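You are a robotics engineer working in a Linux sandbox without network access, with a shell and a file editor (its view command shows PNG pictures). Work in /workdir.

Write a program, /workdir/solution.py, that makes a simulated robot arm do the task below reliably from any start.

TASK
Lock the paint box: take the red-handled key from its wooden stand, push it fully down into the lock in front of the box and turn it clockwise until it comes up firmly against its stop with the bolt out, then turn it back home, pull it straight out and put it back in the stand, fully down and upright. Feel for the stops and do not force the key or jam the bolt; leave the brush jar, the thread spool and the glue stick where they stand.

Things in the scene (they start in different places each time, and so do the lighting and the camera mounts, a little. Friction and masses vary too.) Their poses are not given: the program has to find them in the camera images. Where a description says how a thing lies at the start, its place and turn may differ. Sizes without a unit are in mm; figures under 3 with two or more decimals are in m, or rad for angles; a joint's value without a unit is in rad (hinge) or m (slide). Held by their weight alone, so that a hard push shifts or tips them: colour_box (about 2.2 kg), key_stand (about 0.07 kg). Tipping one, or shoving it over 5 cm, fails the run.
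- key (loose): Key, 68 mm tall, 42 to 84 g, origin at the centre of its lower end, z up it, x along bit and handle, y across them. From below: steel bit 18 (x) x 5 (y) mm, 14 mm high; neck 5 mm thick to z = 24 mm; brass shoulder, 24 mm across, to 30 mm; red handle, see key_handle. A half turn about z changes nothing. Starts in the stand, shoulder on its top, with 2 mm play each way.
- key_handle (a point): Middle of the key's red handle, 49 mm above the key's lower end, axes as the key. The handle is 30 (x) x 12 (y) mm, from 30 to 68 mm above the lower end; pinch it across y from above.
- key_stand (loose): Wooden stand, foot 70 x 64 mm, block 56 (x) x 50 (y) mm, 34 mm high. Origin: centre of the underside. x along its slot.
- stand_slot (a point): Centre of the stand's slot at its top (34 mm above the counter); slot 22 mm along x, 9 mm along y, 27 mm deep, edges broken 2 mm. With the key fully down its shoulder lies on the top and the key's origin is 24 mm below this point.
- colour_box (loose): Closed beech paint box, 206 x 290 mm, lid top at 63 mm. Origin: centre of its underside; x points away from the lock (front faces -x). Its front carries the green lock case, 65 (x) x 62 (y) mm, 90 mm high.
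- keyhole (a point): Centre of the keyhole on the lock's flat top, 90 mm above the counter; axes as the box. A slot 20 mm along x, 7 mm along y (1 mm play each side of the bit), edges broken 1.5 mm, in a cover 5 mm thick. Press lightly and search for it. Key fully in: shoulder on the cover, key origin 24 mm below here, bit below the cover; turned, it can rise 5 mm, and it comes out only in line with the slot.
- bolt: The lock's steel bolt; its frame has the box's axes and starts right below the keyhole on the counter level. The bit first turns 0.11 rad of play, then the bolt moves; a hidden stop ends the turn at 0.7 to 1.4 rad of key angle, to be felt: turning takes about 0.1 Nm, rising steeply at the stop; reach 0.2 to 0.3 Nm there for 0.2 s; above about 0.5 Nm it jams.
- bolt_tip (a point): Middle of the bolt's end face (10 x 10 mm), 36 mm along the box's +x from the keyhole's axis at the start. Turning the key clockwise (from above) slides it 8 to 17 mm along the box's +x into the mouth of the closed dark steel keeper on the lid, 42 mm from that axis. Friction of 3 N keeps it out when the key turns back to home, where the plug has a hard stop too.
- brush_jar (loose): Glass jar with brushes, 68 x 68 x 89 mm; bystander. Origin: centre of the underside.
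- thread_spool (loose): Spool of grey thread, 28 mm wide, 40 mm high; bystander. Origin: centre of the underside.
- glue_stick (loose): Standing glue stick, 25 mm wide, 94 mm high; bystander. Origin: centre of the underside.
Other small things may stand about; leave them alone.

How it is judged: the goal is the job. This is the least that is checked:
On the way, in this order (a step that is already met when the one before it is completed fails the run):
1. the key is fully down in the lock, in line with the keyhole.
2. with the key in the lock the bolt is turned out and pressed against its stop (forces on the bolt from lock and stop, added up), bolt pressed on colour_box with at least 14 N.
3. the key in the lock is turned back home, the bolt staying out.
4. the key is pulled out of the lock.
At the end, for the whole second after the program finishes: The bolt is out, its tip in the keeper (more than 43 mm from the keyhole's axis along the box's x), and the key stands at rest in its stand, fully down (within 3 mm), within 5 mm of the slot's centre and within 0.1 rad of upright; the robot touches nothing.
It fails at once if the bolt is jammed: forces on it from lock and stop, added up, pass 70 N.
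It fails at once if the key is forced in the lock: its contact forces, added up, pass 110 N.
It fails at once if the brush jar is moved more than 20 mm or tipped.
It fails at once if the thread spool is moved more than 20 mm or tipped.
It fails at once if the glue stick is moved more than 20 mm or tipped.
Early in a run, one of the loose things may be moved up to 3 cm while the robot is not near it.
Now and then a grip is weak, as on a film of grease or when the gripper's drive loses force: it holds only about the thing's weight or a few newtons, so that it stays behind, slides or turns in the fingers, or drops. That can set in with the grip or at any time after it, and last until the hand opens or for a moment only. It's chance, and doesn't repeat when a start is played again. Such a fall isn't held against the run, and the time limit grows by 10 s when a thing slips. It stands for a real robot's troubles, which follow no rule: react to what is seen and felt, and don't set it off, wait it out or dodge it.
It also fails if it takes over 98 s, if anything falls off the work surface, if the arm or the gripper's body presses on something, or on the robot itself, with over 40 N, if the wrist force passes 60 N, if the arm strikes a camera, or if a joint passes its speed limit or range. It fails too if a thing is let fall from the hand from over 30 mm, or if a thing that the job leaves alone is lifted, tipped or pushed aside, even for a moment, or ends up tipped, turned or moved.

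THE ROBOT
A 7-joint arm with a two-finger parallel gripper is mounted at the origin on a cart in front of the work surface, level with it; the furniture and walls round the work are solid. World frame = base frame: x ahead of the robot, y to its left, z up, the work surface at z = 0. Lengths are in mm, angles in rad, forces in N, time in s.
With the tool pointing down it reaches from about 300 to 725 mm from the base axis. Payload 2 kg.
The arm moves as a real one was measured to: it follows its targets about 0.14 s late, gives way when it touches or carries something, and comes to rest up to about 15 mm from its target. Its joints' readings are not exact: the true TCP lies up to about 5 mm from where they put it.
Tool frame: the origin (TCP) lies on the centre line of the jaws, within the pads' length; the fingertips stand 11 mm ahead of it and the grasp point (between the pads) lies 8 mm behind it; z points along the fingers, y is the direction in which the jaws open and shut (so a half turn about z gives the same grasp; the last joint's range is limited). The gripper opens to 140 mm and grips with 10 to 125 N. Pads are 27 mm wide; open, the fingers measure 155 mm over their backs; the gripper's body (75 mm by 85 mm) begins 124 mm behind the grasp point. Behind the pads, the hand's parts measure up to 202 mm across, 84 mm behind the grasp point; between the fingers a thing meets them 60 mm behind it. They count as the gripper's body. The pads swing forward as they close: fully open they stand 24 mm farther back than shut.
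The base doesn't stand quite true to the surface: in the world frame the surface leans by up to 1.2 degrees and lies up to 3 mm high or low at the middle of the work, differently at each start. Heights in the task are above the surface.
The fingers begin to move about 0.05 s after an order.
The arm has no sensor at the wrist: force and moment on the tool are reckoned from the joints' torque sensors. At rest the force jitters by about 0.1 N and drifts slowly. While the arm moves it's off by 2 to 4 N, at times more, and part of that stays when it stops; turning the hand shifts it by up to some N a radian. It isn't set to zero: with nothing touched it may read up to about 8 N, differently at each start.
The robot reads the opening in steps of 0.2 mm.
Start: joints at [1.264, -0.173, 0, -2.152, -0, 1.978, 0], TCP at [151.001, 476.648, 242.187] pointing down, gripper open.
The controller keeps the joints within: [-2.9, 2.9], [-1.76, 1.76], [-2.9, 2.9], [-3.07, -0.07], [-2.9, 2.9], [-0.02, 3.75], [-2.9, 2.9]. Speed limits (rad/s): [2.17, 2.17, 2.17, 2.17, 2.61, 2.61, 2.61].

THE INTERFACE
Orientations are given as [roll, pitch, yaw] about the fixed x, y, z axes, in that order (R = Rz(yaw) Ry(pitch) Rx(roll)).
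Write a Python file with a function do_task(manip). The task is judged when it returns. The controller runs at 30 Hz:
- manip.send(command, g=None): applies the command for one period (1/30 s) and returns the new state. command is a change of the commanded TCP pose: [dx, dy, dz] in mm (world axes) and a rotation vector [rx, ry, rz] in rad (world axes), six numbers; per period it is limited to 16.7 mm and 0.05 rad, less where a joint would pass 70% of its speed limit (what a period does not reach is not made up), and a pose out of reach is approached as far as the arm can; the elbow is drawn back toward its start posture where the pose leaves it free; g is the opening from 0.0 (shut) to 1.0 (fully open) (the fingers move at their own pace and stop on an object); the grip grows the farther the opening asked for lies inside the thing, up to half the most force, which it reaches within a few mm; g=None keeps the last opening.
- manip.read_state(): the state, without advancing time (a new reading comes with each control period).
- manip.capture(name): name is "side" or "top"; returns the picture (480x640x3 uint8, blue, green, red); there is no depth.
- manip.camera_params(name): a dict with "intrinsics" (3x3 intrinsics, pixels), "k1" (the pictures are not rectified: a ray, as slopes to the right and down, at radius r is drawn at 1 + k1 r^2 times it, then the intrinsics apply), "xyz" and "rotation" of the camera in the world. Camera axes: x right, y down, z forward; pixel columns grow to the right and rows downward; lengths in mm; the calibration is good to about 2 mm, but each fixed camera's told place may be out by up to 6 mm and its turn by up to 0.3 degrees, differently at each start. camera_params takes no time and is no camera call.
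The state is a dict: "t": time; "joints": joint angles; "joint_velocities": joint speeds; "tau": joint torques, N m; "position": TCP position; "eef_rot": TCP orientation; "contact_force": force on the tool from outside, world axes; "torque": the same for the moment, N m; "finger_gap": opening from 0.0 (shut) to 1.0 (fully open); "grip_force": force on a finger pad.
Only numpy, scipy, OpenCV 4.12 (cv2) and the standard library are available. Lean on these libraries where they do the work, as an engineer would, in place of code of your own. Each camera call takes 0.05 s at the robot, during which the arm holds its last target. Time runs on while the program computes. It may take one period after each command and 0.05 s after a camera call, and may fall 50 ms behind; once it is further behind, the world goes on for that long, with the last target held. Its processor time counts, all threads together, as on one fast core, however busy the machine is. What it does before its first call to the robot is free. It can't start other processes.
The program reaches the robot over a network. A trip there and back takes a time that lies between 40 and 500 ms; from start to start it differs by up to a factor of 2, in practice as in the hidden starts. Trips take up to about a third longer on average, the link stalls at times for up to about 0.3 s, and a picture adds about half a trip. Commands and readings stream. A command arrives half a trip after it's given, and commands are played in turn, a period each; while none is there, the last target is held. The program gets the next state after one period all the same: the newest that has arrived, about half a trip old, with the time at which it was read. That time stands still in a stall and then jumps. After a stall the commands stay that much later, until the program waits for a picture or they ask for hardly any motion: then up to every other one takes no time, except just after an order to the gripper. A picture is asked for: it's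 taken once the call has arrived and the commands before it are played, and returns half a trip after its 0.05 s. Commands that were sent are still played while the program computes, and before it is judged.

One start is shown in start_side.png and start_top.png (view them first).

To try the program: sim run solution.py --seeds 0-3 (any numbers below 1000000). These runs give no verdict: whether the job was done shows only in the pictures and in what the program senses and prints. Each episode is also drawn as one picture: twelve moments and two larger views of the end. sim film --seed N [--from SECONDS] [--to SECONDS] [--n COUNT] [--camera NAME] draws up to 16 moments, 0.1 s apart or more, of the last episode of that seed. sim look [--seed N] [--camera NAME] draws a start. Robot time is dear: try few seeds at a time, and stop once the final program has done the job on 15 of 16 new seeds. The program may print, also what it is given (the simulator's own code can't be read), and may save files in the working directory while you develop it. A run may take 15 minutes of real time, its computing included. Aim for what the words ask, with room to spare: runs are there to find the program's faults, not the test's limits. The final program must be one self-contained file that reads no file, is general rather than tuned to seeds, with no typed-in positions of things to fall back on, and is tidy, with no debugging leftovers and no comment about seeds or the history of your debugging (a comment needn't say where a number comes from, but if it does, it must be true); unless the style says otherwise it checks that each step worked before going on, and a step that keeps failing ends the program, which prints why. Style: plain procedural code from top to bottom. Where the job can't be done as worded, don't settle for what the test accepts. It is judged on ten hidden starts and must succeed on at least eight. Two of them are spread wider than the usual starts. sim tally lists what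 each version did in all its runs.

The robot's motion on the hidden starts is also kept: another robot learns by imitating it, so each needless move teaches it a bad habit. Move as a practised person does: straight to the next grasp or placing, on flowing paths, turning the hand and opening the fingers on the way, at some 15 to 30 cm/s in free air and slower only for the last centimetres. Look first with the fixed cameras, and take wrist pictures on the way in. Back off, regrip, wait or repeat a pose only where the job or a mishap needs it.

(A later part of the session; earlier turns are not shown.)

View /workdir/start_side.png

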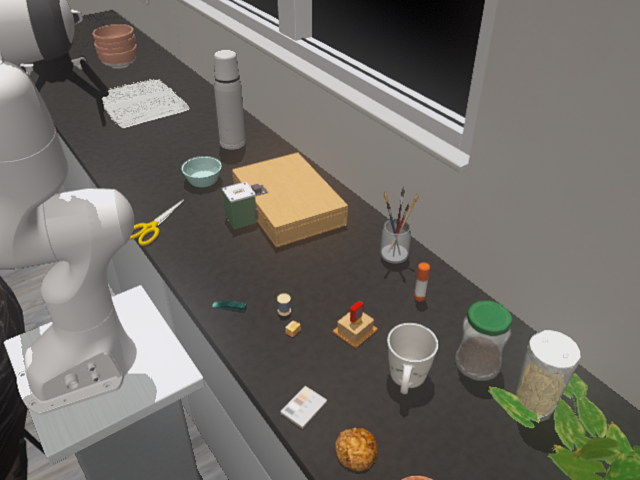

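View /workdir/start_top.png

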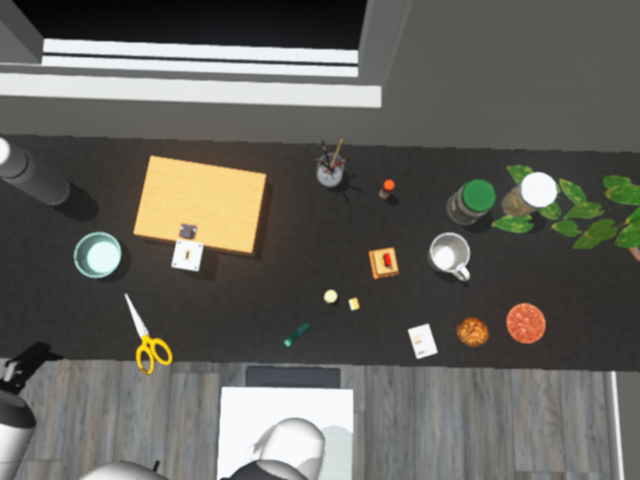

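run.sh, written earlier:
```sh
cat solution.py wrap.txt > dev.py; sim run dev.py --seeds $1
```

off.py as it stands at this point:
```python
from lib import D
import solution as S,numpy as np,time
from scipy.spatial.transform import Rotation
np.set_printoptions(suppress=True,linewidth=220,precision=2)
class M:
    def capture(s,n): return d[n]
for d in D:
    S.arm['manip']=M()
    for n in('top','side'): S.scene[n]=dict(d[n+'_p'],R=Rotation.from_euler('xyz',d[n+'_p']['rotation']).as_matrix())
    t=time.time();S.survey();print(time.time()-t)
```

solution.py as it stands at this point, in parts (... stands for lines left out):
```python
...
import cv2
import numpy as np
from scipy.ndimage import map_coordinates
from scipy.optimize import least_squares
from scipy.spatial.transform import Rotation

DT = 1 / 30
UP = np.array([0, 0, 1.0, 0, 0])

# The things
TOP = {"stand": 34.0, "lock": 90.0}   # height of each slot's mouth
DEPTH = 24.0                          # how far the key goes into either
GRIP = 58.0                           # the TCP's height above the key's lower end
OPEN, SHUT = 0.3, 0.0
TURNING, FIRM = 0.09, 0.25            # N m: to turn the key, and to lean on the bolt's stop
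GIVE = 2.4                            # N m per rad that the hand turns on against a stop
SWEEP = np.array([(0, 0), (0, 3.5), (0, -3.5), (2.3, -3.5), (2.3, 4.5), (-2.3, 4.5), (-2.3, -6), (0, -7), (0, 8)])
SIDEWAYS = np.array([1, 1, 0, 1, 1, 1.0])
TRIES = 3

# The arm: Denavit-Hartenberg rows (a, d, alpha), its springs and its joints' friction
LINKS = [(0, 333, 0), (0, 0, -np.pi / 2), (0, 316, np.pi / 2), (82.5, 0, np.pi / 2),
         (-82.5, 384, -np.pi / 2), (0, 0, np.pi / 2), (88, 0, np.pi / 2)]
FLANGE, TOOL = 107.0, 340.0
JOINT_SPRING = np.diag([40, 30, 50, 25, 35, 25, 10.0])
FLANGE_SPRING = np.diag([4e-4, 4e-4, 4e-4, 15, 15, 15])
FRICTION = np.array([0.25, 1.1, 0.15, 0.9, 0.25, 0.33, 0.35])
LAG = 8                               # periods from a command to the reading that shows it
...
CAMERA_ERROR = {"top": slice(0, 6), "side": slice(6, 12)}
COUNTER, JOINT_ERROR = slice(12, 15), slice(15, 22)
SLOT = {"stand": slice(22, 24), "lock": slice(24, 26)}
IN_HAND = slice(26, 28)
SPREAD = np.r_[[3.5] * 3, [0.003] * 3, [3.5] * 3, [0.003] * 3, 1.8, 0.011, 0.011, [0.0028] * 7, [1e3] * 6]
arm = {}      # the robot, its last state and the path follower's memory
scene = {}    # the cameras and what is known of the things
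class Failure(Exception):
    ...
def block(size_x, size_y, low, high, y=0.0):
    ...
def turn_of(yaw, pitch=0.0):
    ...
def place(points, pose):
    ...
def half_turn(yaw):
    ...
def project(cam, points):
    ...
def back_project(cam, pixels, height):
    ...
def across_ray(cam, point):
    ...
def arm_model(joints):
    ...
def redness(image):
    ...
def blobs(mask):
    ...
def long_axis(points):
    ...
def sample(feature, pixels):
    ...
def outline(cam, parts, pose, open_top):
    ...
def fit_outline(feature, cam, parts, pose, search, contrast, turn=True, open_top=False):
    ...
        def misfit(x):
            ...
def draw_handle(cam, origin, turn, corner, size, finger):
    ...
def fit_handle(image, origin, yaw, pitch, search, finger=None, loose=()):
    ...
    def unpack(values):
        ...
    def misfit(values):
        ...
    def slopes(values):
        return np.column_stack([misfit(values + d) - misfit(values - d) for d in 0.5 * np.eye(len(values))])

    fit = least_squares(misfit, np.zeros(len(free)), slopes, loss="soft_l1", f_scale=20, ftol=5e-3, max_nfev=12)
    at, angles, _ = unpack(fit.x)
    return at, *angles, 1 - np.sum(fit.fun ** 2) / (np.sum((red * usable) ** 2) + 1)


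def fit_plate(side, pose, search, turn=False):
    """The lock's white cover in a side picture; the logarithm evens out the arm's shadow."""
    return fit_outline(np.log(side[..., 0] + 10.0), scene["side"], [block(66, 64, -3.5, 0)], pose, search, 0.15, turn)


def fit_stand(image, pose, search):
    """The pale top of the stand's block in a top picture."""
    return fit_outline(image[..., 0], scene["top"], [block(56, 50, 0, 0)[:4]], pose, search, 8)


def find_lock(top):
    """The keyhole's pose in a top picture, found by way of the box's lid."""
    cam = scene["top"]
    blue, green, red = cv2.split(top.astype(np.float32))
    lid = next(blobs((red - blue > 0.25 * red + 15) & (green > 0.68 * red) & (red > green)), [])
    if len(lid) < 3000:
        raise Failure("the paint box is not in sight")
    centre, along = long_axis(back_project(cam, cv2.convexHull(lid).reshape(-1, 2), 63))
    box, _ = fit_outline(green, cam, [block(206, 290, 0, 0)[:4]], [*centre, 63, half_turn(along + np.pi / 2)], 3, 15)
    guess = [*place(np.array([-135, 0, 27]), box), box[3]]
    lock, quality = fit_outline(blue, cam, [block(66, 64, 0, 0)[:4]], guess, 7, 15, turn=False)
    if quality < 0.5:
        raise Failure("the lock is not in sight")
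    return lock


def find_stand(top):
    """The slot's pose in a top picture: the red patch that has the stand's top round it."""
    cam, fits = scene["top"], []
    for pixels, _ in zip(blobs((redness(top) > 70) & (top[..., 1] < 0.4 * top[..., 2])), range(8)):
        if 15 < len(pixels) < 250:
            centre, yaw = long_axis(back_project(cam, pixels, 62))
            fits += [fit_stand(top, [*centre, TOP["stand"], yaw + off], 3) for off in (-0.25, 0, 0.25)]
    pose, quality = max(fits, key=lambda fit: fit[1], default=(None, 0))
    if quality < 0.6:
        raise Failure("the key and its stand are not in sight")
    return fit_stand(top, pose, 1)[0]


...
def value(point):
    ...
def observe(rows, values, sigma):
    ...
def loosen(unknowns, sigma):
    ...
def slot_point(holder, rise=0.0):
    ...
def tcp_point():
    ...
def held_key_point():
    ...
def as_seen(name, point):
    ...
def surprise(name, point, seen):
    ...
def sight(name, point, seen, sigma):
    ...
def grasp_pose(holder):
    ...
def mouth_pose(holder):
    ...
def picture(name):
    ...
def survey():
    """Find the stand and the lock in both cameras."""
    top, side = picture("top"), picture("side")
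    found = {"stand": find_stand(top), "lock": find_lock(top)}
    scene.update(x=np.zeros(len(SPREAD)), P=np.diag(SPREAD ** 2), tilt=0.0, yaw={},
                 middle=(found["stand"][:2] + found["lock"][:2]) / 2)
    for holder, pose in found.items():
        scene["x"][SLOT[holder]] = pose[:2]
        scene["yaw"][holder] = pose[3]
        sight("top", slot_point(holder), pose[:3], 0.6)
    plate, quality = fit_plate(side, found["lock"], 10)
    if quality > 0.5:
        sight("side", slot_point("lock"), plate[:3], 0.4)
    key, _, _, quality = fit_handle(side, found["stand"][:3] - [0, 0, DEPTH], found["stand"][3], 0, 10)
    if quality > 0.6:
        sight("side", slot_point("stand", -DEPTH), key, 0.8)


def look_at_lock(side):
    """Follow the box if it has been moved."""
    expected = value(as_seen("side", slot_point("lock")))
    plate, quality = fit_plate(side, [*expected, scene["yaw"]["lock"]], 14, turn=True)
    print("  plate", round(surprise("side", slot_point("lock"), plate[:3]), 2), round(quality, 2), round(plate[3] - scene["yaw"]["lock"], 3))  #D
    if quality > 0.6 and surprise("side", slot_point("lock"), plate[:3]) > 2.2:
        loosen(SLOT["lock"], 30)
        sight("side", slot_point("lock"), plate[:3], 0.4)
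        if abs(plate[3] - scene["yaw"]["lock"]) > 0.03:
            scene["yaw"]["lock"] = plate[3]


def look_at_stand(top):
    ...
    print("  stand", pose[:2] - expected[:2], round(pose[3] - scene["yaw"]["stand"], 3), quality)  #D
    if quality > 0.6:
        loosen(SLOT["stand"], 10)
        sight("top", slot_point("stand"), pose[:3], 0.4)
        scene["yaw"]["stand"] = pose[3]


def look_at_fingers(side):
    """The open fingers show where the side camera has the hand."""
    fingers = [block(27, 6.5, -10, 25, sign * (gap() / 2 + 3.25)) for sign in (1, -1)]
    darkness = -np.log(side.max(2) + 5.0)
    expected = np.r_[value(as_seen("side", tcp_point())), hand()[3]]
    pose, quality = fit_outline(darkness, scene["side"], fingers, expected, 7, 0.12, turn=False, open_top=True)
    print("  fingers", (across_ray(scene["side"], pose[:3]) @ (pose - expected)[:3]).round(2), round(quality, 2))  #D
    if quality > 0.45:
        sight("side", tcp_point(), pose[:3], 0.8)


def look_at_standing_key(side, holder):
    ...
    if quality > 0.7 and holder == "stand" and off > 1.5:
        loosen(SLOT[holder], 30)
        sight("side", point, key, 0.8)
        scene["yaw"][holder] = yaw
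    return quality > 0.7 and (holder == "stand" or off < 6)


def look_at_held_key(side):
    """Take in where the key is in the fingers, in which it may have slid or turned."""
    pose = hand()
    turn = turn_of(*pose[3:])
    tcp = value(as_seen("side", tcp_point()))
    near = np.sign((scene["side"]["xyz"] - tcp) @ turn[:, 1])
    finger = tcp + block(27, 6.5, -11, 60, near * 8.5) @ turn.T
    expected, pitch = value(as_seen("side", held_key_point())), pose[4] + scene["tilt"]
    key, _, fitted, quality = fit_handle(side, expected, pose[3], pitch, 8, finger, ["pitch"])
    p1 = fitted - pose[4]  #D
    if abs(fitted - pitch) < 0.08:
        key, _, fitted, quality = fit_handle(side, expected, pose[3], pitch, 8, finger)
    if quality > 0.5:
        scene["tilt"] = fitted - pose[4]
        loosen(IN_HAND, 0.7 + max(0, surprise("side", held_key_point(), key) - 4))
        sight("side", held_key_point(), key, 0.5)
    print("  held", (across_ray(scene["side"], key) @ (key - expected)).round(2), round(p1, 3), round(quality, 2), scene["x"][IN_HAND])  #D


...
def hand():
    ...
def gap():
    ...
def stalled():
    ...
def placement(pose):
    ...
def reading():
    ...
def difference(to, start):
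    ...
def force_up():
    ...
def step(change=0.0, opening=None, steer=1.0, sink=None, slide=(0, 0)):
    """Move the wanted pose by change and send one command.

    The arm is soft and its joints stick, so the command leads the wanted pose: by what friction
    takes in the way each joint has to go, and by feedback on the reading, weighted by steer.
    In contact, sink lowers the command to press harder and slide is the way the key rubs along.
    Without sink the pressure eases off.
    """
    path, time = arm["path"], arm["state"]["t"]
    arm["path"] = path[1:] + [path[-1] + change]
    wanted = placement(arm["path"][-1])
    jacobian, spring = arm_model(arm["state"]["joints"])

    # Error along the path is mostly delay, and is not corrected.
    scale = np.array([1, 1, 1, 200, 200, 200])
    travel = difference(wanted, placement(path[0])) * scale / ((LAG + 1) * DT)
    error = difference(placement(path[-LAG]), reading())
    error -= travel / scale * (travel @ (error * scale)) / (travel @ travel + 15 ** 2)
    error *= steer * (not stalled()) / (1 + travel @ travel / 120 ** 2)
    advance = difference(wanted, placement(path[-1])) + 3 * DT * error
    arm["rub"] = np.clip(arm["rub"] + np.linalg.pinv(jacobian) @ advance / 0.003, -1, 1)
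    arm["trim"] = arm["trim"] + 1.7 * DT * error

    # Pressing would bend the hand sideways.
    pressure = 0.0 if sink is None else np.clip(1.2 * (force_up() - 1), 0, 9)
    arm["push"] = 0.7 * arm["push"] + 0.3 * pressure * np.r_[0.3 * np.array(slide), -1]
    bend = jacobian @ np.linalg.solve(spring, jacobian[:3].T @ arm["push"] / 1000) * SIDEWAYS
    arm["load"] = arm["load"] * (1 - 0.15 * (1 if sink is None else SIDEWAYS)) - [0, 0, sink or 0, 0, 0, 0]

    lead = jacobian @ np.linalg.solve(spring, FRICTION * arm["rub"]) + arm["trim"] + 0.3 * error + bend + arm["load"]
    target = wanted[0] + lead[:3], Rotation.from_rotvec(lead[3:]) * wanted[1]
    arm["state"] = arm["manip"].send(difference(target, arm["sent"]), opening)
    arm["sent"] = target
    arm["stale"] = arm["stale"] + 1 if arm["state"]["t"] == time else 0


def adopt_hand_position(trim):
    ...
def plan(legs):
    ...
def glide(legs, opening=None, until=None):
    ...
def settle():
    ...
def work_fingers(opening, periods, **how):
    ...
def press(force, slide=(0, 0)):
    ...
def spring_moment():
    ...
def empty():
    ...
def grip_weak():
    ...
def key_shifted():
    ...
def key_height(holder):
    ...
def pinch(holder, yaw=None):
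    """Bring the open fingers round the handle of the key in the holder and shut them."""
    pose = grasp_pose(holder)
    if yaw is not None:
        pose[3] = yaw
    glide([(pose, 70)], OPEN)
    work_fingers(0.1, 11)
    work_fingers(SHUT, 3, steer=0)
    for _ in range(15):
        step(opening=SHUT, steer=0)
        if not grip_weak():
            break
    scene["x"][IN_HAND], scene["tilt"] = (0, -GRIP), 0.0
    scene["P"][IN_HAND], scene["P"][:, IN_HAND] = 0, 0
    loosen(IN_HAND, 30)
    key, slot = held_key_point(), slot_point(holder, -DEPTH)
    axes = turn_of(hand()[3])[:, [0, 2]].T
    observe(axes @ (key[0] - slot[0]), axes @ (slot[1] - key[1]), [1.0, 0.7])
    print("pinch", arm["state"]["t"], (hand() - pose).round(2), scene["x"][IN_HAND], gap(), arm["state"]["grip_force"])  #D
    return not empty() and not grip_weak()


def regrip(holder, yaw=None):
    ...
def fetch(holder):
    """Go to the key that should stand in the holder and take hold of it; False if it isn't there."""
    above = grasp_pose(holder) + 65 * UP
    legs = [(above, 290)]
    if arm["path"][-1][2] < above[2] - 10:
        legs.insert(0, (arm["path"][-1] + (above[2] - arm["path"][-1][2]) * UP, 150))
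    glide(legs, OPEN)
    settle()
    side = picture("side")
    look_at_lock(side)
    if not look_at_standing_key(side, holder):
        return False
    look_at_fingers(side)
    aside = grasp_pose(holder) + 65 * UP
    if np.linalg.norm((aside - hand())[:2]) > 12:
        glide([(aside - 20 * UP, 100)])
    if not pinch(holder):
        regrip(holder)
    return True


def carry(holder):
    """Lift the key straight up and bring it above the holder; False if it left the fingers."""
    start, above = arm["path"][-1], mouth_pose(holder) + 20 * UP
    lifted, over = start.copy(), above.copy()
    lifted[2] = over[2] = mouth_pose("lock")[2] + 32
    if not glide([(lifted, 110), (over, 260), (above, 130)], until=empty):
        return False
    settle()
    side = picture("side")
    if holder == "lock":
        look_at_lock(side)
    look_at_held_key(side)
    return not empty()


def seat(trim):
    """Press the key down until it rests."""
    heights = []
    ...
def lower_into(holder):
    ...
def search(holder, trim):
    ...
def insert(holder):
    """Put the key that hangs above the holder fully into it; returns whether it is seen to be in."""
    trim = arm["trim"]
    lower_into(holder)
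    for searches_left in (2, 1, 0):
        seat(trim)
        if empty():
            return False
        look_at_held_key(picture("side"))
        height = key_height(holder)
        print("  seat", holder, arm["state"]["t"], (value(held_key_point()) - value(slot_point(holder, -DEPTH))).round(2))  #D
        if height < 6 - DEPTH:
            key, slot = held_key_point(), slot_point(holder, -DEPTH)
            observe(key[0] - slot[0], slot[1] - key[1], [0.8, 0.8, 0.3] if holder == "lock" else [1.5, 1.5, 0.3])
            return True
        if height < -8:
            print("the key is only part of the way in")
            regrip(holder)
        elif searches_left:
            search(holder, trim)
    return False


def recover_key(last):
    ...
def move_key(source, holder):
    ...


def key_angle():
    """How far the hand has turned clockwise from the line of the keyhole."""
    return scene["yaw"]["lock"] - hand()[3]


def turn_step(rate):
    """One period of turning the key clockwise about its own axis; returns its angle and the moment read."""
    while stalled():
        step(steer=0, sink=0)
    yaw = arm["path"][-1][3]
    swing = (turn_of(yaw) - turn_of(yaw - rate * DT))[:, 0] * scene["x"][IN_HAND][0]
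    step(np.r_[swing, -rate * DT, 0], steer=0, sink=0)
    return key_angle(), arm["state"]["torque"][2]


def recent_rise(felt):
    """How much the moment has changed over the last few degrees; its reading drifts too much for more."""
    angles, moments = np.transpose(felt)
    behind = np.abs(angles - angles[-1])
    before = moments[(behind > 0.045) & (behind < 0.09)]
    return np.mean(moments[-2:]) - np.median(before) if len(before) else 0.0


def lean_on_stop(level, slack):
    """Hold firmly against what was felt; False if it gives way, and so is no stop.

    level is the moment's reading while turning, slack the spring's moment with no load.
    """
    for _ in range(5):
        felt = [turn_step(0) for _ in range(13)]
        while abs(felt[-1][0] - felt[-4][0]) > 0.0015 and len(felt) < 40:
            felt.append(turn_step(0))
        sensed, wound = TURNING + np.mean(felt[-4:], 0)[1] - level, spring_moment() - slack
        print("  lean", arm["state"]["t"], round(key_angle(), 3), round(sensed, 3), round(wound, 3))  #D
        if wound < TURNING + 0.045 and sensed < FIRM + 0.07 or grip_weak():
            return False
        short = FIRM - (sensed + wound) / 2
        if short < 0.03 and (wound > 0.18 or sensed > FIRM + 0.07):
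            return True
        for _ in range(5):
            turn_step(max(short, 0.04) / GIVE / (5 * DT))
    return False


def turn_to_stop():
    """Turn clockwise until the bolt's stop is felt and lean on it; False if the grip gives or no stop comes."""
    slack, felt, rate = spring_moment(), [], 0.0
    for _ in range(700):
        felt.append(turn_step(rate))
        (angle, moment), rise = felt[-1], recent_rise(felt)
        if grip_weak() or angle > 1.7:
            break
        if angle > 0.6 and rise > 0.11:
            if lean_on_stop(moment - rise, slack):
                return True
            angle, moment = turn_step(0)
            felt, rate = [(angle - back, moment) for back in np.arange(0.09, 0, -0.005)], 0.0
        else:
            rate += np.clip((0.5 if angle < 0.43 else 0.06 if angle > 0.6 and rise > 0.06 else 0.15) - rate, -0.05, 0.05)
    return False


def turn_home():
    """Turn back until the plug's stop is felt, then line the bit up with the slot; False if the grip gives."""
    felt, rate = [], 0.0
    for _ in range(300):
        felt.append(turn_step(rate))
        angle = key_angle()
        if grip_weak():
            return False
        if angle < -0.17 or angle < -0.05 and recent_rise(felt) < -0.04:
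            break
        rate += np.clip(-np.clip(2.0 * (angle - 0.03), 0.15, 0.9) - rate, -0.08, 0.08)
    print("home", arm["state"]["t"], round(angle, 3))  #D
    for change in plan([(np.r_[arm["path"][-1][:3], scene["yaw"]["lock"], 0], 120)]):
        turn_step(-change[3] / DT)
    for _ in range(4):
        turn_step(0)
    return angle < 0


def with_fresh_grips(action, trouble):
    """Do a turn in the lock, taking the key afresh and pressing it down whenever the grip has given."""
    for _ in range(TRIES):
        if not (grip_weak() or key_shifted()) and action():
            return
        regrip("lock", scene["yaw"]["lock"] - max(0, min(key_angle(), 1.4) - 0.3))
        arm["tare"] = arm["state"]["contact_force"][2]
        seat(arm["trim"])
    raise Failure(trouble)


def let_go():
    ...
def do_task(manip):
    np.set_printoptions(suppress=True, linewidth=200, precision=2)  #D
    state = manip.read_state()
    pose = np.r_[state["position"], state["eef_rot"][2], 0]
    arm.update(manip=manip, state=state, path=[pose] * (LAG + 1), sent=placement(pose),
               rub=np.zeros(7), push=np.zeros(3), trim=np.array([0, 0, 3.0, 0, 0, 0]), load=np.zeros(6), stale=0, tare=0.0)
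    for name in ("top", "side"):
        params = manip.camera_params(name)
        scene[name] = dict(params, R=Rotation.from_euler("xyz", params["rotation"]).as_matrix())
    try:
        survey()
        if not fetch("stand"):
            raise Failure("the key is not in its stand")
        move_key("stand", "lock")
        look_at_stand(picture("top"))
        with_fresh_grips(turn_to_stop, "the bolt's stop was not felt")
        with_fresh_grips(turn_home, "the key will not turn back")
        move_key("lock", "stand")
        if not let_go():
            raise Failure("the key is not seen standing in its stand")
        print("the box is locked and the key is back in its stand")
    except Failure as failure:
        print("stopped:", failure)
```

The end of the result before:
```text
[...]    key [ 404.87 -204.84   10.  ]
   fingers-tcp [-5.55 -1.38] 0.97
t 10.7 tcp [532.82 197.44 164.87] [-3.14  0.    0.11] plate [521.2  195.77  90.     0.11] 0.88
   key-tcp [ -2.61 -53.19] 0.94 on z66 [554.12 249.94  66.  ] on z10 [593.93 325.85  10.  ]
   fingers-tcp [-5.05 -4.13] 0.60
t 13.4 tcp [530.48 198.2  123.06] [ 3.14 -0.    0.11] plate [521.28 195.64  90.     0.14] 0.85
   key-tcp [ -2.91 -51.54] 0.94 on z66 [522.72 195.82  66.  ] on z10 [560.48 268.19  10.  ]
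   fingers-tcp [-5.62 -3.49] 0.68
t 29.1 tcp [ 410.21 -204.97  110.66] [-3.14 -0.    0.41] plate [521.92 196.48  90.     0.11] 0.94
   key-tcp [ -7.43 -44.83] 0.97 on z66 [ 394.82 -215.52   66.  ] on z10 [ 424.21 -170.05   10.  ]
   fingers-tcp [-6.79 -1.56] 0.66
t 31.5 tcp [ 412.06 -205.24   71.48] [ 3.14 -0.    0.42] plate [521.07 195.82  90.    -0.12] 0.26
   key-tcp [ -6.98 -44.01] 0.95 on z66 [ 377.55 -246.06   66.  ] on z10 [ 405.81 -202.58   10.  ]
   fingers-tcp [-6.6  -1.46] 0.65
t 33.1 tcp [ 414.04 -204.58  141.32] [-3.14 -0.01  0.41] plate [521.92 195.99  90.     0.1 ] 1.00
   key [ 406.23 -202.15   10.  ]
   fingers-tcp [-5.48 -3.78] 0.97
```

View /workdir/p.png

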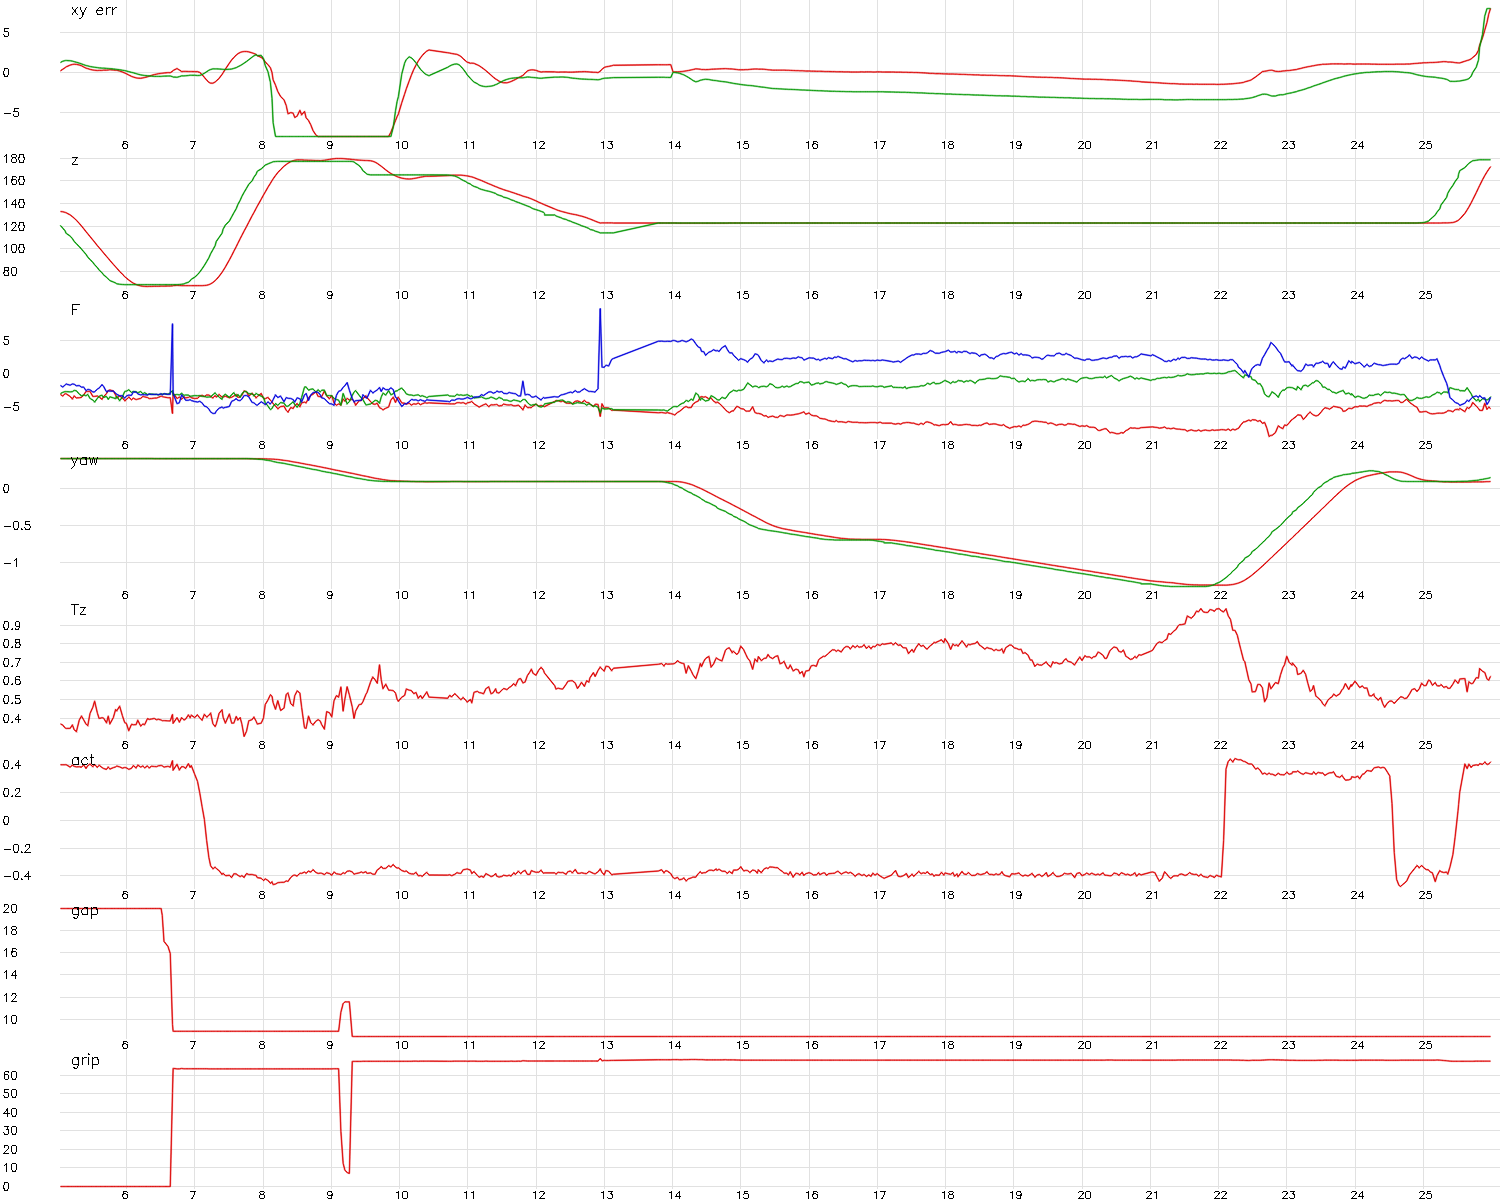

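```bash
cd /workdir; cat > edlib.py <<'E'
s=open('solution.py').read()
def rep(a,b):
    global s
    assert s.count(a)==1,a
    s=s.replace(a,b)
def between(a,b,new):
    global s
    i=s.index(a);j=s.index(b,i);s=s[:i]+new+s[j:]
def save(): open('solution.py','w').write(s)
E
cat > ed.py <<'E'
from edlib import *
rep("TURNING, FIRM = 0.09, 0.25            # N m: to turn the key, and to lean on the bolt's stop",
    "FIRM = 0.26                           # N m with which to lean on the bolt's stop")
rep("LAG = 8 ","WRIST_SPRING, WRIST_LAG = 25.0, 0.104  # N m per rad about the tool's axis, and s of damping\nLAG = 8 ")
rep('''DEPTH = 24.0 ''','''FACE = {"stand": (56, 50), "lock": (66, 64)}   # the pale face round each slot
DEPTH = 24.0 ''')
between("def fit_plate","def find_lock",'''def fit_plate(side, pose, search, turn=False):
    """The lock's white cover in a side picture; the logarithm evens out the arm's shadow."""
    cover = block(*FACE["lock"], -3.5, 0)
    return fit_outline(np.log(side[..., 0] + 10.0), scene["side"], [cover], pose, search, 0.15, turn)


def fit_face(top, holder, pose, search, turn=True):
    """The pale face of the stand or the lock in a top picture; the slot is at its centre."""
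    return fit_outline(top[..., 0], scene["top"], [block(*FACE[holder], 0, 0)[:4]], pose, search, 10, turn)


''')
rep('fit_outline(blue, cam, [block(66, 64, 0, 0)[:4]], guess, 7, 15, turn=False)','fit_face(top, "lock", guess, 7, turn=False)')
rep('fit_stand(top, [*centre','fit_face(top, "stand", [*centre')
rep('''    return fit_stand(top, pose, 1)[0]
''','''    return fit_face(top, "stand", pose, 1)[0]


def find_jars(top, lock):
    """The centres of pale things of the brush jar's size in a top picture."""
    pale = (top.min(2) > 85) & (top[..., 2].astype(int) - top[..., 0] < 35)
    centres = []
    for pixels, _ in zip(blobs(cv2.morphologyEx(pale.astype(np.uint8), cv2.MORPH_CLOSE, np.ones((5, 5)))), range(25)):
        centre = back_project(scene["top"], pixels.mean(0), 45)[:2]
        if 300 < len(pixels) < 1800 and np.linalg.norm(centre - lock[:2]) > 60:
            centres.append(centre)
    return centres
''')
rep('''tilt=0.0, yaw={},
''','''tilt=0.0, yaw={}, jars=find_jars(top, found["lock"]),
''')
between("def look_at_lock","def look_at_fingers",'''def look_from_top(holder):
    """Find the holder again: it may have been moved, or shifted when the key was taken."""
    expected = value(as_seen("top", slot_point(holder)))
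    pose, quality = fit_face(picture("top"), holder, [*expected, scene["yaw"][holder]], 16)
    print("  top", holder, pose[:2] - expected[:2], round(pose[3] - scene["yaw"][holder], 3), quality)  #D
    if quality > 0.6:
        loosen(SLOT[holder], 30)
        sight("top", slot_point(holder), pose[:3], 0.4)
        if abs(pose[3] - scene["yaw"][holder]) > 0.02:
            scene["yaw"][holder] = pose[3]


def look_at_lock(side):
    """Take in the lock's place in a side picture."""
    expected = value(as_seen("side", slot_point("lock")))
    plate, quality = fit_plate(side, [*expected, scene["yaw"]["lock"]], 14, turn=True)
    print("  plate", across_ray(scene["side"], expected) @ (plate[:3] - expected), round(quality, 2), round(plate[3] - scene["yaw"]["lock"], 3))  #D
    if quality > 0.6:
        if surprise("side", slot_point("lock"), plate[:3]) > 3:
            loosen(SLOT["lock"], 30)
            scene["yaw"]["lock"] = plate[3]
        sight("side", slot_point("lock"), plate[:3], 0.5 if quality > 0.95 else 0.9)


''')
rep('look_at_stand(picture("top"))','look_from_top("stand")')
rep('''    side = picture("side")
    look_at_lock(side)
    if not look_at_standing''','''    if holder == "stand":
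        look_from_top("lock")
    side = picture("side")
    look_at_lock(side)
    if not look_at_standing''')
rep('''        loosen(IN_HAND, 0.7 + max(0, surprise("side", held_key_point(), key) - 4))
''','''        loosen(IN_HAND, (6 if arm["slipped"] else 0.8) + max(0, surprise("side", held_key_point(), key) - 4))
        arm["slipped"] = False
''')
rep('''== time else 0
''','''== time else 0
    arm["slipped"] |= grip_weak()
''')
rep('''    scene["x"][IN_HAND], scene["tilt"] = (0, -GRIP), 0.0
''','''    scene["x"][IN_HAND], scene["tilt"], arm["slipped"] = (0, -GRIP), 0.0, False
''')
rep("stale=0, tare=0.0)","stale=0, tare=0.0, slipped=False)")
between("def carry","    settle()",'''def detours(start, end):
    """Waypoints that keep the hand wide of a jar, and of the brushes in it, between two poses."""
    way = (end - start)[:2]
    for jar in scene["jars"]:
        share = (jar - start[:2]) @ way / (way @ way + 1)
        via = start + share * (end - start)
        away = via[:2] - jar
        if 0.15 < share < 0.85 and np.linalg.norm(away) < 100:
            via[:2] = jar + 110 * away / np.linalg.norm(away)
            print("  detour", via)  #D
            return [via]
    return []


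def carry(holder):
    """Lift the key straight up and bring it above the holder; False if it left the fingers."""
    start, above = arm["path"][-1], mouth_pose(holder) + 20 * UP
    lifted, over = start.copy(), above.copy()
    lifted[2] = over[2] = mouth_pose("lock")[2] + 32
    across = [(pose, 260) for pose in detours(lifted, over) + [over]]
    if not glide([(lifted, 110), *across, (above, 130)], until=empty):
        return False
''')
rep('''    look_at_held_key(side)
    return not empty()
''','''    look_at_held_key(side)
    above = mouth_pose(holder) + 20 * UP
    if np.linalg.norm((above - hand()) * [1, 1, 0.7, 100, 100]) > 9:
        glide([(above, 80)], until=empty)
        settle()
        look_at_held_key(picture("side"))
    return not empty()
''')
rep("if height < 6 - DEPTH:","if height < 5 - DEPTH:")
between("def turn_step","def with_fresh",'''def turn_step(rate):
    """One period of turning the key clockwise about its own axis, keeping it pressed down."""
    yaw = arm["path"][-1][3]
    swing = (turn_of(yaw) - turn_of(yaw - rate * DT))[:, 0] * scene["x"][IN_HAND][0]
    step(np.r_[swing, -rate * DT, 0], steer=0, sink=0)


def turn_until_felt(way, slow_from, limit):
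    """Turn clockwise (way 1) or back (way -1), briskly up to the angle slow_from and then slowly.

    The moment's reading drifts too much as the hand turns to show a stop. But at a steady rate
    the hand falls behind its command only as far as the moment on it grows, so that is watched.
    Returns True when it grows or when the link stalls, False at the limit or if the grip gives.
    """
    start, rate, behind = key_angle(), None, []
    while not grip_weak():
        ordered = scene["yaw"]["lock"] - arm["path"][-1][3]
        if way * (ordered - limit) > 0:
            break
        slow = way * (ordered - slow_from) > 0
        if rate != (rate := 0.19 if slow else 0.6 if way > 0 else 0.9):
            behind = []
        turn_step(way * rate)
        state = arm["state"]
        if way * (key_angle() - start) > 0.08 * rate and not arm["stale"]:
            behind.append(rate * state["t"] - way * (key_angle() + WRIST_LAG * state["joint_velocities"][6]))
        growth = WRIST_SPRING * (behind[-1] - min(behind[-10:])) if behind else 0
        if slow and (growth > 0.04 or stalled()):
            print("  felt", state["t"], round(key_angle(), 3), round(growth, 3), arm["stale"])  #D
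            return True
    return False


def standing_moment():
    """Hold the key still and return the moment on it."""
    angles = []
    while len(angles) < 12 or abs(angles[-1] - angles[-4]) > 0.0012 and len(angles) < 40:
        turn_step(0)
        if not arm["stale"]:
            angles.append(key_angle())
    return spring_moment()


def turn_to_stop():
    """Turn clockwise to the bolt's stop and lean on it; False if the grip gives or no stop comes."""
    slack = spring_moment()
    while turn_until_felt(1, 0.58, 1.65):
        moment = standing_moment() - slack
        print("  lean", arm["state"]["t"], round(key_angle(), 3), round(moment, 3))  #D
        # Short of a firm moment, a little more turn tells a stop from a stiff spot.
        while 0.16 < moment < FIRM - 0.02 and not grip_weak():
            before, more = moment, max(FIRM - moment, 0.04)
            for _ in range(5):
                turn_step(more / GIVE / (5 * DT))
            moment = standing_moment() - slack
            print("  lean", arm["state"]["t"], round(key_angle(), 3), round(moment, 3))  #D
            if moment - before < 0.3 * more:
                break
        if moment >= FIRM - 0.02:
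            return not grip_weak()
    return False


def turn_home():
    """Turn back until the plug's stop is felt, then line the bit up with the slot; False if the grip gives."""
    while turn_until_felt(-1, -0.01, -0.2) and key_angle() > -0.07:
        pass
    if grip_weak():
        return False
    for change in plan([(np.r_[arm["path"][-1][:3], scene["yaw"]["lock"], 0], 120)]):
        turn_step(-change[3] / DT)
    for _ in range(4):
        turn_step(0)
    return True


''')
save()
E
python3 ed.py; sed -i 's/S.survey();print(time.time()-t)/S.picture=lambda n:d[n];S.survey();a,b=S.scene["x"][22:24],S.scene["x"][24:26];print(a,b,[j for j in S.scene["jars"] if j[0]>400 and abs(j[1])<320],S.detours(np.r_[a,0,0,0],np.r_[b,0,0,0]),time.time()-t)/' off.py; python3 off.py; sh run.sh 10-17
```

```text
[ 488.13 -267.25] [472.33 128.31] [array([ 700.96, -133.21])] [] 0.15702056884765625
  detour [ 550.7  -140.34    0.      0.      0.  ]
[ 587.5  -229.34] [495.92  94.38] [array([ 656.55, -110.39])] [array([ 550.7 , -140.34,    0.  ,    0.  ,    0.  ])] 0.12456846237182617
[ 430.52 -104.97] [485.19 250.94] [array([ 677.72, -126.48])] [] 0.14171648025512695
[ 506.22 -267.26] [469.28 175.8 ] [array([ 615.24, -113.66])] [] 0.1338787078857422
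[ 430.58 -233.82] [485.34 105.57] [array([ 577.75, -149.  ])] [] 0.11304807662963867
[ 525.17 -284.28] [448.46 167.61] [array([602.72, -88.13])] [] 0.1042783260345459
[ 490.12 -229.97] [497.52 156.21] [array([609.07, -93.67])] [] 0.10169625282287598
[ 477.34 -184.23] [433.73 199.54] [array([ 639.77, -119.78])] [] 0.1231069564819336
[ 423.45 -273.34] [407.7  179.68] [array([ 617.64, -168.57])] [] 0.12154698371887207
[ 411.45 -206.32] [513.41 189.83] [array([ 626.74, -162.11])] [] 0.10109114646911621
[ 431.24 -170.99] [463.68  58.62] [array([ 658.61, -269.12])] [] 0.13246488571166992
[ 451.24 -230.85] [419.79  73.28] [array([ 659.81, -162.29])] [] 0.13048171997070312
[ 409.21 -179.73] [450.18 166.16] [array([ 638.39, -140.03])] [] 0.10046648979187012
[ 471.13 -121.51] [476.08 122.2 ] [array([ 644.94, -141.07])] [] 0.1059262752532959
seed 10: ran (32.11 s, 0.22 s of it while the program computed)
  peaks (forces smoothed over 0.04 s; joint_speed as a share of its limit): {'wrist_N': 12.29, 'joint_speed': 0.38}
  printed:
      top lock [  6.95 -19.89] -0.005 1.0
      plate [ 0.   -0.14] 0.75 -0.013
      standing 0.45 0.019 0.97
      fingers [-2.04 -0.31] 0.87
    pinch 7.1 [ 0.49 -1.18 -5.03 -0.    0.  ] [  0.12 -53.01] 9.455 62.20239043235779
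      plate [-0.04 -0.49] 0.87 0.002
      held [0.22 0.94] 0.02 0.96 [  0.16 -52.23]
      met [-0.46  1.91  0.93 -0.   -0.  ]
      held [0.02 0.26] 0.015 0.97 [  0.2  -52.03]
      seat lock 12.9 [ 2.54  0.93 24.99]
      search [-2.6  -1.85  0.17 -0.    0.01]
      drop [-1.61 -1.9  -2.94 -0.01  0.01]
      held [0.11 0.1 ] 0.031 0.95 [  0.25 -52.32]
      seat lock 15.025 [ 1.16 -0.1   0.07]
      top stand [-0.44  0.74] -0.005 1.0
      felt 19.2167 1.111 0.066 0
      lean 19.7417 1.157 0.268
      held [-1.46 -0.39] -0.002 0.97 [ -0.98 -52.17]
      met [  0.08   0.14 -24.47   0.     0.  ]
      held [-0.09  0.51] -0.009 0.97 [ -0.85 -51.8 ]
      seat stand 29.15 [ 1.26  0.11 -0.26]
      standing 1.24 0.059 0.97
    the box is locked and the key is back in its stand
    LOG 58800
seed 11: ran (31.77 s, 0.3 s of it while the program computed)
  peaks (forces smoothed over 0.04 s; joint_speed as a share of its limit): {'wrist_N': 7.88, 'joint_speed': 0.34}
  printed:
      top lock [-8.25 25.39] -0.004 1.0
      plate [-0.39 -0.07] 1.0 0.008
      standing 0.54 0.042 0.97
      fingers [-1.23 -1.15] 0.57
    pinch 7.4417 [ 0.29  0.03 -1.99 -0.    0.  ] [ -0.11 -56.04] 8.68 63.56843590736389
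      plate [-0.09 -0.05] 0.9 0.014
      held [ 0.49 -2.24] -0.008 0.95 [  0.25 -57.96]
      met [ -0.14  -0.15 -24.93  -0.     0.  ]
      held [0.9  0.76] -0.033 0.94 [  0.92 -57.58]
      seat lock 13.6583 [ 0.89 -0.09 -0.49]
      top stand [-0.49 -0.24] -0.006 1.0
      felt 15.1083 0.556 0.008 2
      lean 15.8417 0.639 0.193
      lean 16.7167 0.671 0.143
      felt 18.5417 0.943 0.012 2
      lean 19.25 1.03 0.249
      held [ 0.13 -2.25] -0.021 0.93 [  0.98 -59.74]
      met [ -0.2    0.11 -24.73  -0.    -0.  ]
      held [-0.54  0.51] -0.036 0.92 [  0.59 -59.27]
      seat stand 28.875 [ 0.53  0.09 -0.47]
      standing 0.83 0.021 0.96
    the box is locked and the key is back in its stand
    LOG 87474
seed 12: ran (28.03 s, 0.22 s of it while the program computed)
  peaks (forces smoothed over 0.04 s; joint_speed as a share of its limit): {'wrist_N': 8.34, 'joint_speed': 0.34}
  printed:
      top lock [-12.77   9.08] -0.004 1.0
      plate [-0.29 -0.27] 0.95 0.01
      standing 0.46 0.015 0.98
      fingers [-2.86  0.04] 0.74
    pinch 6.7667 [ 0.17 -0.18 -1.33 -0.    0.  ] [ -0.07 -56.7 ] 8.99 63.474873304367065
      plate [ 0.39 -1.02] 0.91 0.007
      held [2.12 0.47] -0.022 0.97 [  0.94 -56.57]
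      met [  0.13  -0.2  -22.83  -0.    -0.  ]
      held [ 0.15 -0.03] -0.036 0.96 [  1.03 -56.62]
      seat lock 13.2917 [ 0.25 -0.25  1.2 ]
      top stand [-0.43  0.03] 0.001 1.0
      felt 16.15 0.852 0.055 0
      lean 16.6083 0.891 0.301
      held [-1.42 -0.35] -0.016 0.96 [ -0.28 -57.18]
      met [  0.12   0.6  -24.79   0.    -0.  ]
      held [ 0.41 -0.18] -0.037 0.95 [  0.   -57.37]
      seat stand 25.25 [ 0.93  0.29 -0.78]
      standing 0.78 0.004 0.98
    the box is locked and the key is back in its stand
    LOG 74918
seed 13: ran (32.82 s, 0.17 s of it while the program computed)
  peaks (forces smoothed over 0.04 s; joint_speed as a share of its limit): {'wrist_N': 8.89, 'joint_speed': 0.35}
  printed:
      top lock [ -6.12 -26.8 ] -0.0 1.0
      plate [-0.07 -0.3 ] 1.0 -0.006
      standing 0.51 0.031 0.98
      fingers [ 2.43 -0.52] 0.54
    pinch 6.6167 [ 0.29 -0.22 -0.49  0.    0.  ] [ -0.35 -57.5 ] 8.99 62.5376558303833
      plate [ 0.24 -1.06] 0.9 -0.011
      held [1.81 0.8 ] -0.008 0.96 [  0.96 -57.2 ]
      met [-0.87  0.37  0.64 -0.   -0.  ]
      held [-0.14  0.11] 0.016 0.97 [  0.87 -57.08]
      seat lock 11.8333 [ 1.02  0.77 24.75]
      search [-1.18 -1.71  0.24  0.    0.01]
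      drop [ 0.47  0.53 -3.38 -0.    0.  ]
      held [-0.01  0.18] -0.004 0.97 [  0.95 -57.15]
      seat lock 14.2917 [0.27 0.53 0.09]
      top stand [-0.02  0.76] -0.009 1.0
      felt 17.65 0.945 0.006 2
      lean 18.3167 1.005 0.132
      felt 19.85 1.234 0.041 0
      lean 20.3833 1.289 0.318
      held [-0.61 -1.49] 0.06 0.85 [  0.52 -58.69]
      met [  1.54  -0.43 -25.33   0.    -0.01]
      held [-0.4  0.2] 0.064 0.79 [  0.23 -58.49]
      seat stand 29.9583 [ 1.54 -0.4  -1.26]
      standing 1.18 -0.004 0.97
    the box is locked and the key is back in its stand
    LOG 48054
seed 14: ran (32.03 s, 0.47 s of it while the program computed)
  peaks (forces smoothed over 0.04 s; joint_speed as a share of its limit): {'wrist_N': 12.15, 'joint_speed': 0.34}
  printed:
      top lock [20.78 -4.69] -0.006 1.0
      plate [ 0.04 -0.04] 1.0 0.012
      standing 0.3 -0.017 0.97
      fingers [-1.47 -0.96] 0.75
    pinch 6.8417 [-0.21 -0.47 -2.14  0.    0.  ] [  0.51 -55.88] 9.299999999999999 56.555339097976685
      plate [-0.03 -0.11] 0.93 0.016
      held [-2.33  1.14] -0.044 0.96 [ -1.88 -53.82]
      met [  0.22  -0.03 -22.84   0.    -0.  ]
      held [ 0.83 -0.01] -0.014 0.97 [ -1.18 -54.07]
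      seat lock 12.8333 [ 0.78 -0.15  0.91]
      top stand [-0.42 -0.23] -0.002 1.0
      felt 16.0667 0.91 0.007 2
      lean 16.7917 0.972 0.174
      lean 17.55 1.008 0.163
      felt 18.85 1.207 0.047 0
      lean 19.3167 1.248 0.334
      held [ 0.22 -1.21] -0.01 0.98 [ -1.35 -55.49]
      met [  0.43   1.41 -24.87   0.    -0.  ]
      held [0.06 0.71] -0.072 0.97 [ -1.17 -55.  ]
      seat stand 29.1083 [ 1.63  1.57 -0.43]
      standing 1.47 -0.01 0.98
    the box is locked and the key is back in its stand
    LOG 61222
seed 15: ran (33.27 s, 0.2 s of it while the program computed)
  peaks (forces smoothed over 0.04 s; joint_speed as a share of its limit): {'wrist_N': 12.06, 'joint_speed': 0.35}
  printed:
      top lock [19.39 15.85] -0.004 1.0
      plate [-0.15  0.37] 0.97 -0.006
      standing 0.28 0.024 0.96
      fingers [-2.72 -1.52] 0.85
    pinch 7.15 [ 0.61 -0.02 -1.21  0.    0.  ] [ -0.49 -56.82] 8.68 62.703144550323486
      plate [ 0.5  -0.89] 0.82 0.006
      held [ 2.83 -1.68] -0.002 0.96 [  0.97 -58.76]
      met [-0.46  0.64  0.19  0.   -0.  ]
      held [1.04 0.26] 0.012 0.94 [  1.71 -58.78]
      seat lock 13.1333 [ 0.53  0.39 24.04]
      search [-0.64 -0.82  0.35 -0.    0.  ]
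      drop [-0.51 -1.32 -3.14 -0.    0.  ]
      held [0.27 0.17] -0.006 0.95 [  1.93 -58.76]
      seat lock 15.0083 [0.94 0.36 0.02]
      top stand [-0.02 -0.17] 0.002 1.0
      felt 19.7333 1.216 0.042 0
      lean 20.2 1.259 0.197
      lean 20.7667 1.282 0.269
      held [-1.91 -0.65] 0.005 0.98 [ -0.11 -58.92]
      met [  0.02   0.15 -25.01   0.    -0.  ]
      held [ 0.38 -0.17] -0.015 0.97 [  0.14 -59.15]
      seat stand 30.4167 [ 1.06 -0.41 -1.14]
      standing 1.25 0.004 0.98
    the box is locked and the key is back in its stand
    LOG 56420
seed 16: ran (28.45 s, 0.25 s of it while the program computed)
  peaks (forces smoothed over 0.04 s; joint_speed as a share of its limit): {'wrist_N': 12.8, 'joint_speed': 0.34}
  printed:
      top lock [ -7.01 -17.35] -0.002 1.0
      plate [-0.01  0.07] 1.0 0.004
      standing 0.35 0.028 0.99
      fingers [ 1.7  -5.09] 0.99
    pinch 6.5083 [ 0.27 -0.42 -0.57 -0.    0.  ] [ -0.03 -57.44] 9.145 63.28044891357422
      plate [ 0.66 -0.94] 0.93 0.005
      held [-0.93  2.63] 0.012 0.97 [ -1.08 -55.18]
      met [  0.97   0.17 -23.41  -0.    -0.  ]
      held [ 0.1  -0.33] 0.006 0.97 [ -1.04 -55.44]
      seat lock 13.4333 [0.95 0.   0.17]
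      top stand [ 0.1  -0.03] -0.001 1.0
      felt 16.3667 0.888 0.04 0
      lean 16.8583 0.927 0.317
      held [-0.54  0.34] -0.002 0.98 [ -1.57 -54.89]
      met [  0.66   0.53 -24.27   0.    -0.  ]
      held [ 0.91 -0.59] -0.039 0.98 [ -1.13 -55.7 ]
      seat stand 25.5833 [ 1.24  0.25 -0.74]
      standing 1.1 0.025 0.99
    the box is locked and the key is back in its stand
    LOG 49191
seed 17: ran (33.52 s, 0.43 s of it while the program computed)
  peaks (forces smoothed over 0.04 s; joint_speed as a share of its limit): {'wrist_N': 11.13, 'joint_speed': 0.34}
  printed:
      top lock [  0.83 -17.16] -0.003 1.0
      plate [-0.42  0.02] 1.0 0.005
      standing 0.68 0.051 0.97
      fingers [-2.58 -5.34] 0.97
    pinch 6.8833 [ 0.96 -0.49  0.24 -0.   -0.  ] [ -0.76 -58.28] 8.835 63.35740327835083
      plate [ 0.15 -0.7 ] 0.91 0.002
      held [1.31 0.38] -0.024 0.95 [  0.12 -58.32]
      met [-0.09  1.6   5.98 -0.   -0.  ]
      held [ 0.1  -3.83] 0.012 0.96 [ -0.11 -62.84]
      seat lock 12.2417 [-0.27  1.48 25.33]
      search [-0.31 -2.79  0.14  0.    0.  ]
      drop [-1.17 -0.82 -2.88 -0.01  0.01]
      held [-0.13  0.36] -0.012 0.95 [ -0.17 -62.96]
      seat lock 14.2083 [-1.11  0.82  0.21]
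      top stand [-0.54  0.12] 0.003 1.0
      felt 19.9167 1.357 0.046 0
      lean 20.5167 1.419 0.342
      held [-0.24 -1.26] -0.022 0.97 [ -0.32 -64.28]
      met [  0.62   0.33 -24.74   0.    -0.  ]
      held [0.55 0.45] -0.025 0.96 [  0.17 -64.12]
      seat stand 30.6083 [ 1.14  0.37 -0.66]
      standing 1.56 0.054 0.95
    the box is locked and the key is back in its stand
    LOG 79690
seed 10 drawn, picture: /workdir/pics/film_34_10.png
seed 11 drawn, picture: /workdir/pics/film_34_11.png
seed 12 drawn, picture: /workdir/pics/film_34_12.png
seed 13 drawn, picture: /workdir/pics/film_34_13.png
seed 14 drawn, picture: /workdir/pics/film_34_14.png
seed 15 drawn, picture: /workdir/pics/film_34_15.png
seed 16 drawn, picture: /workdir/pics/film_34_16.png
seed 17 drawn, picture: /workdir/pics/film_34_17.png
8 run
```

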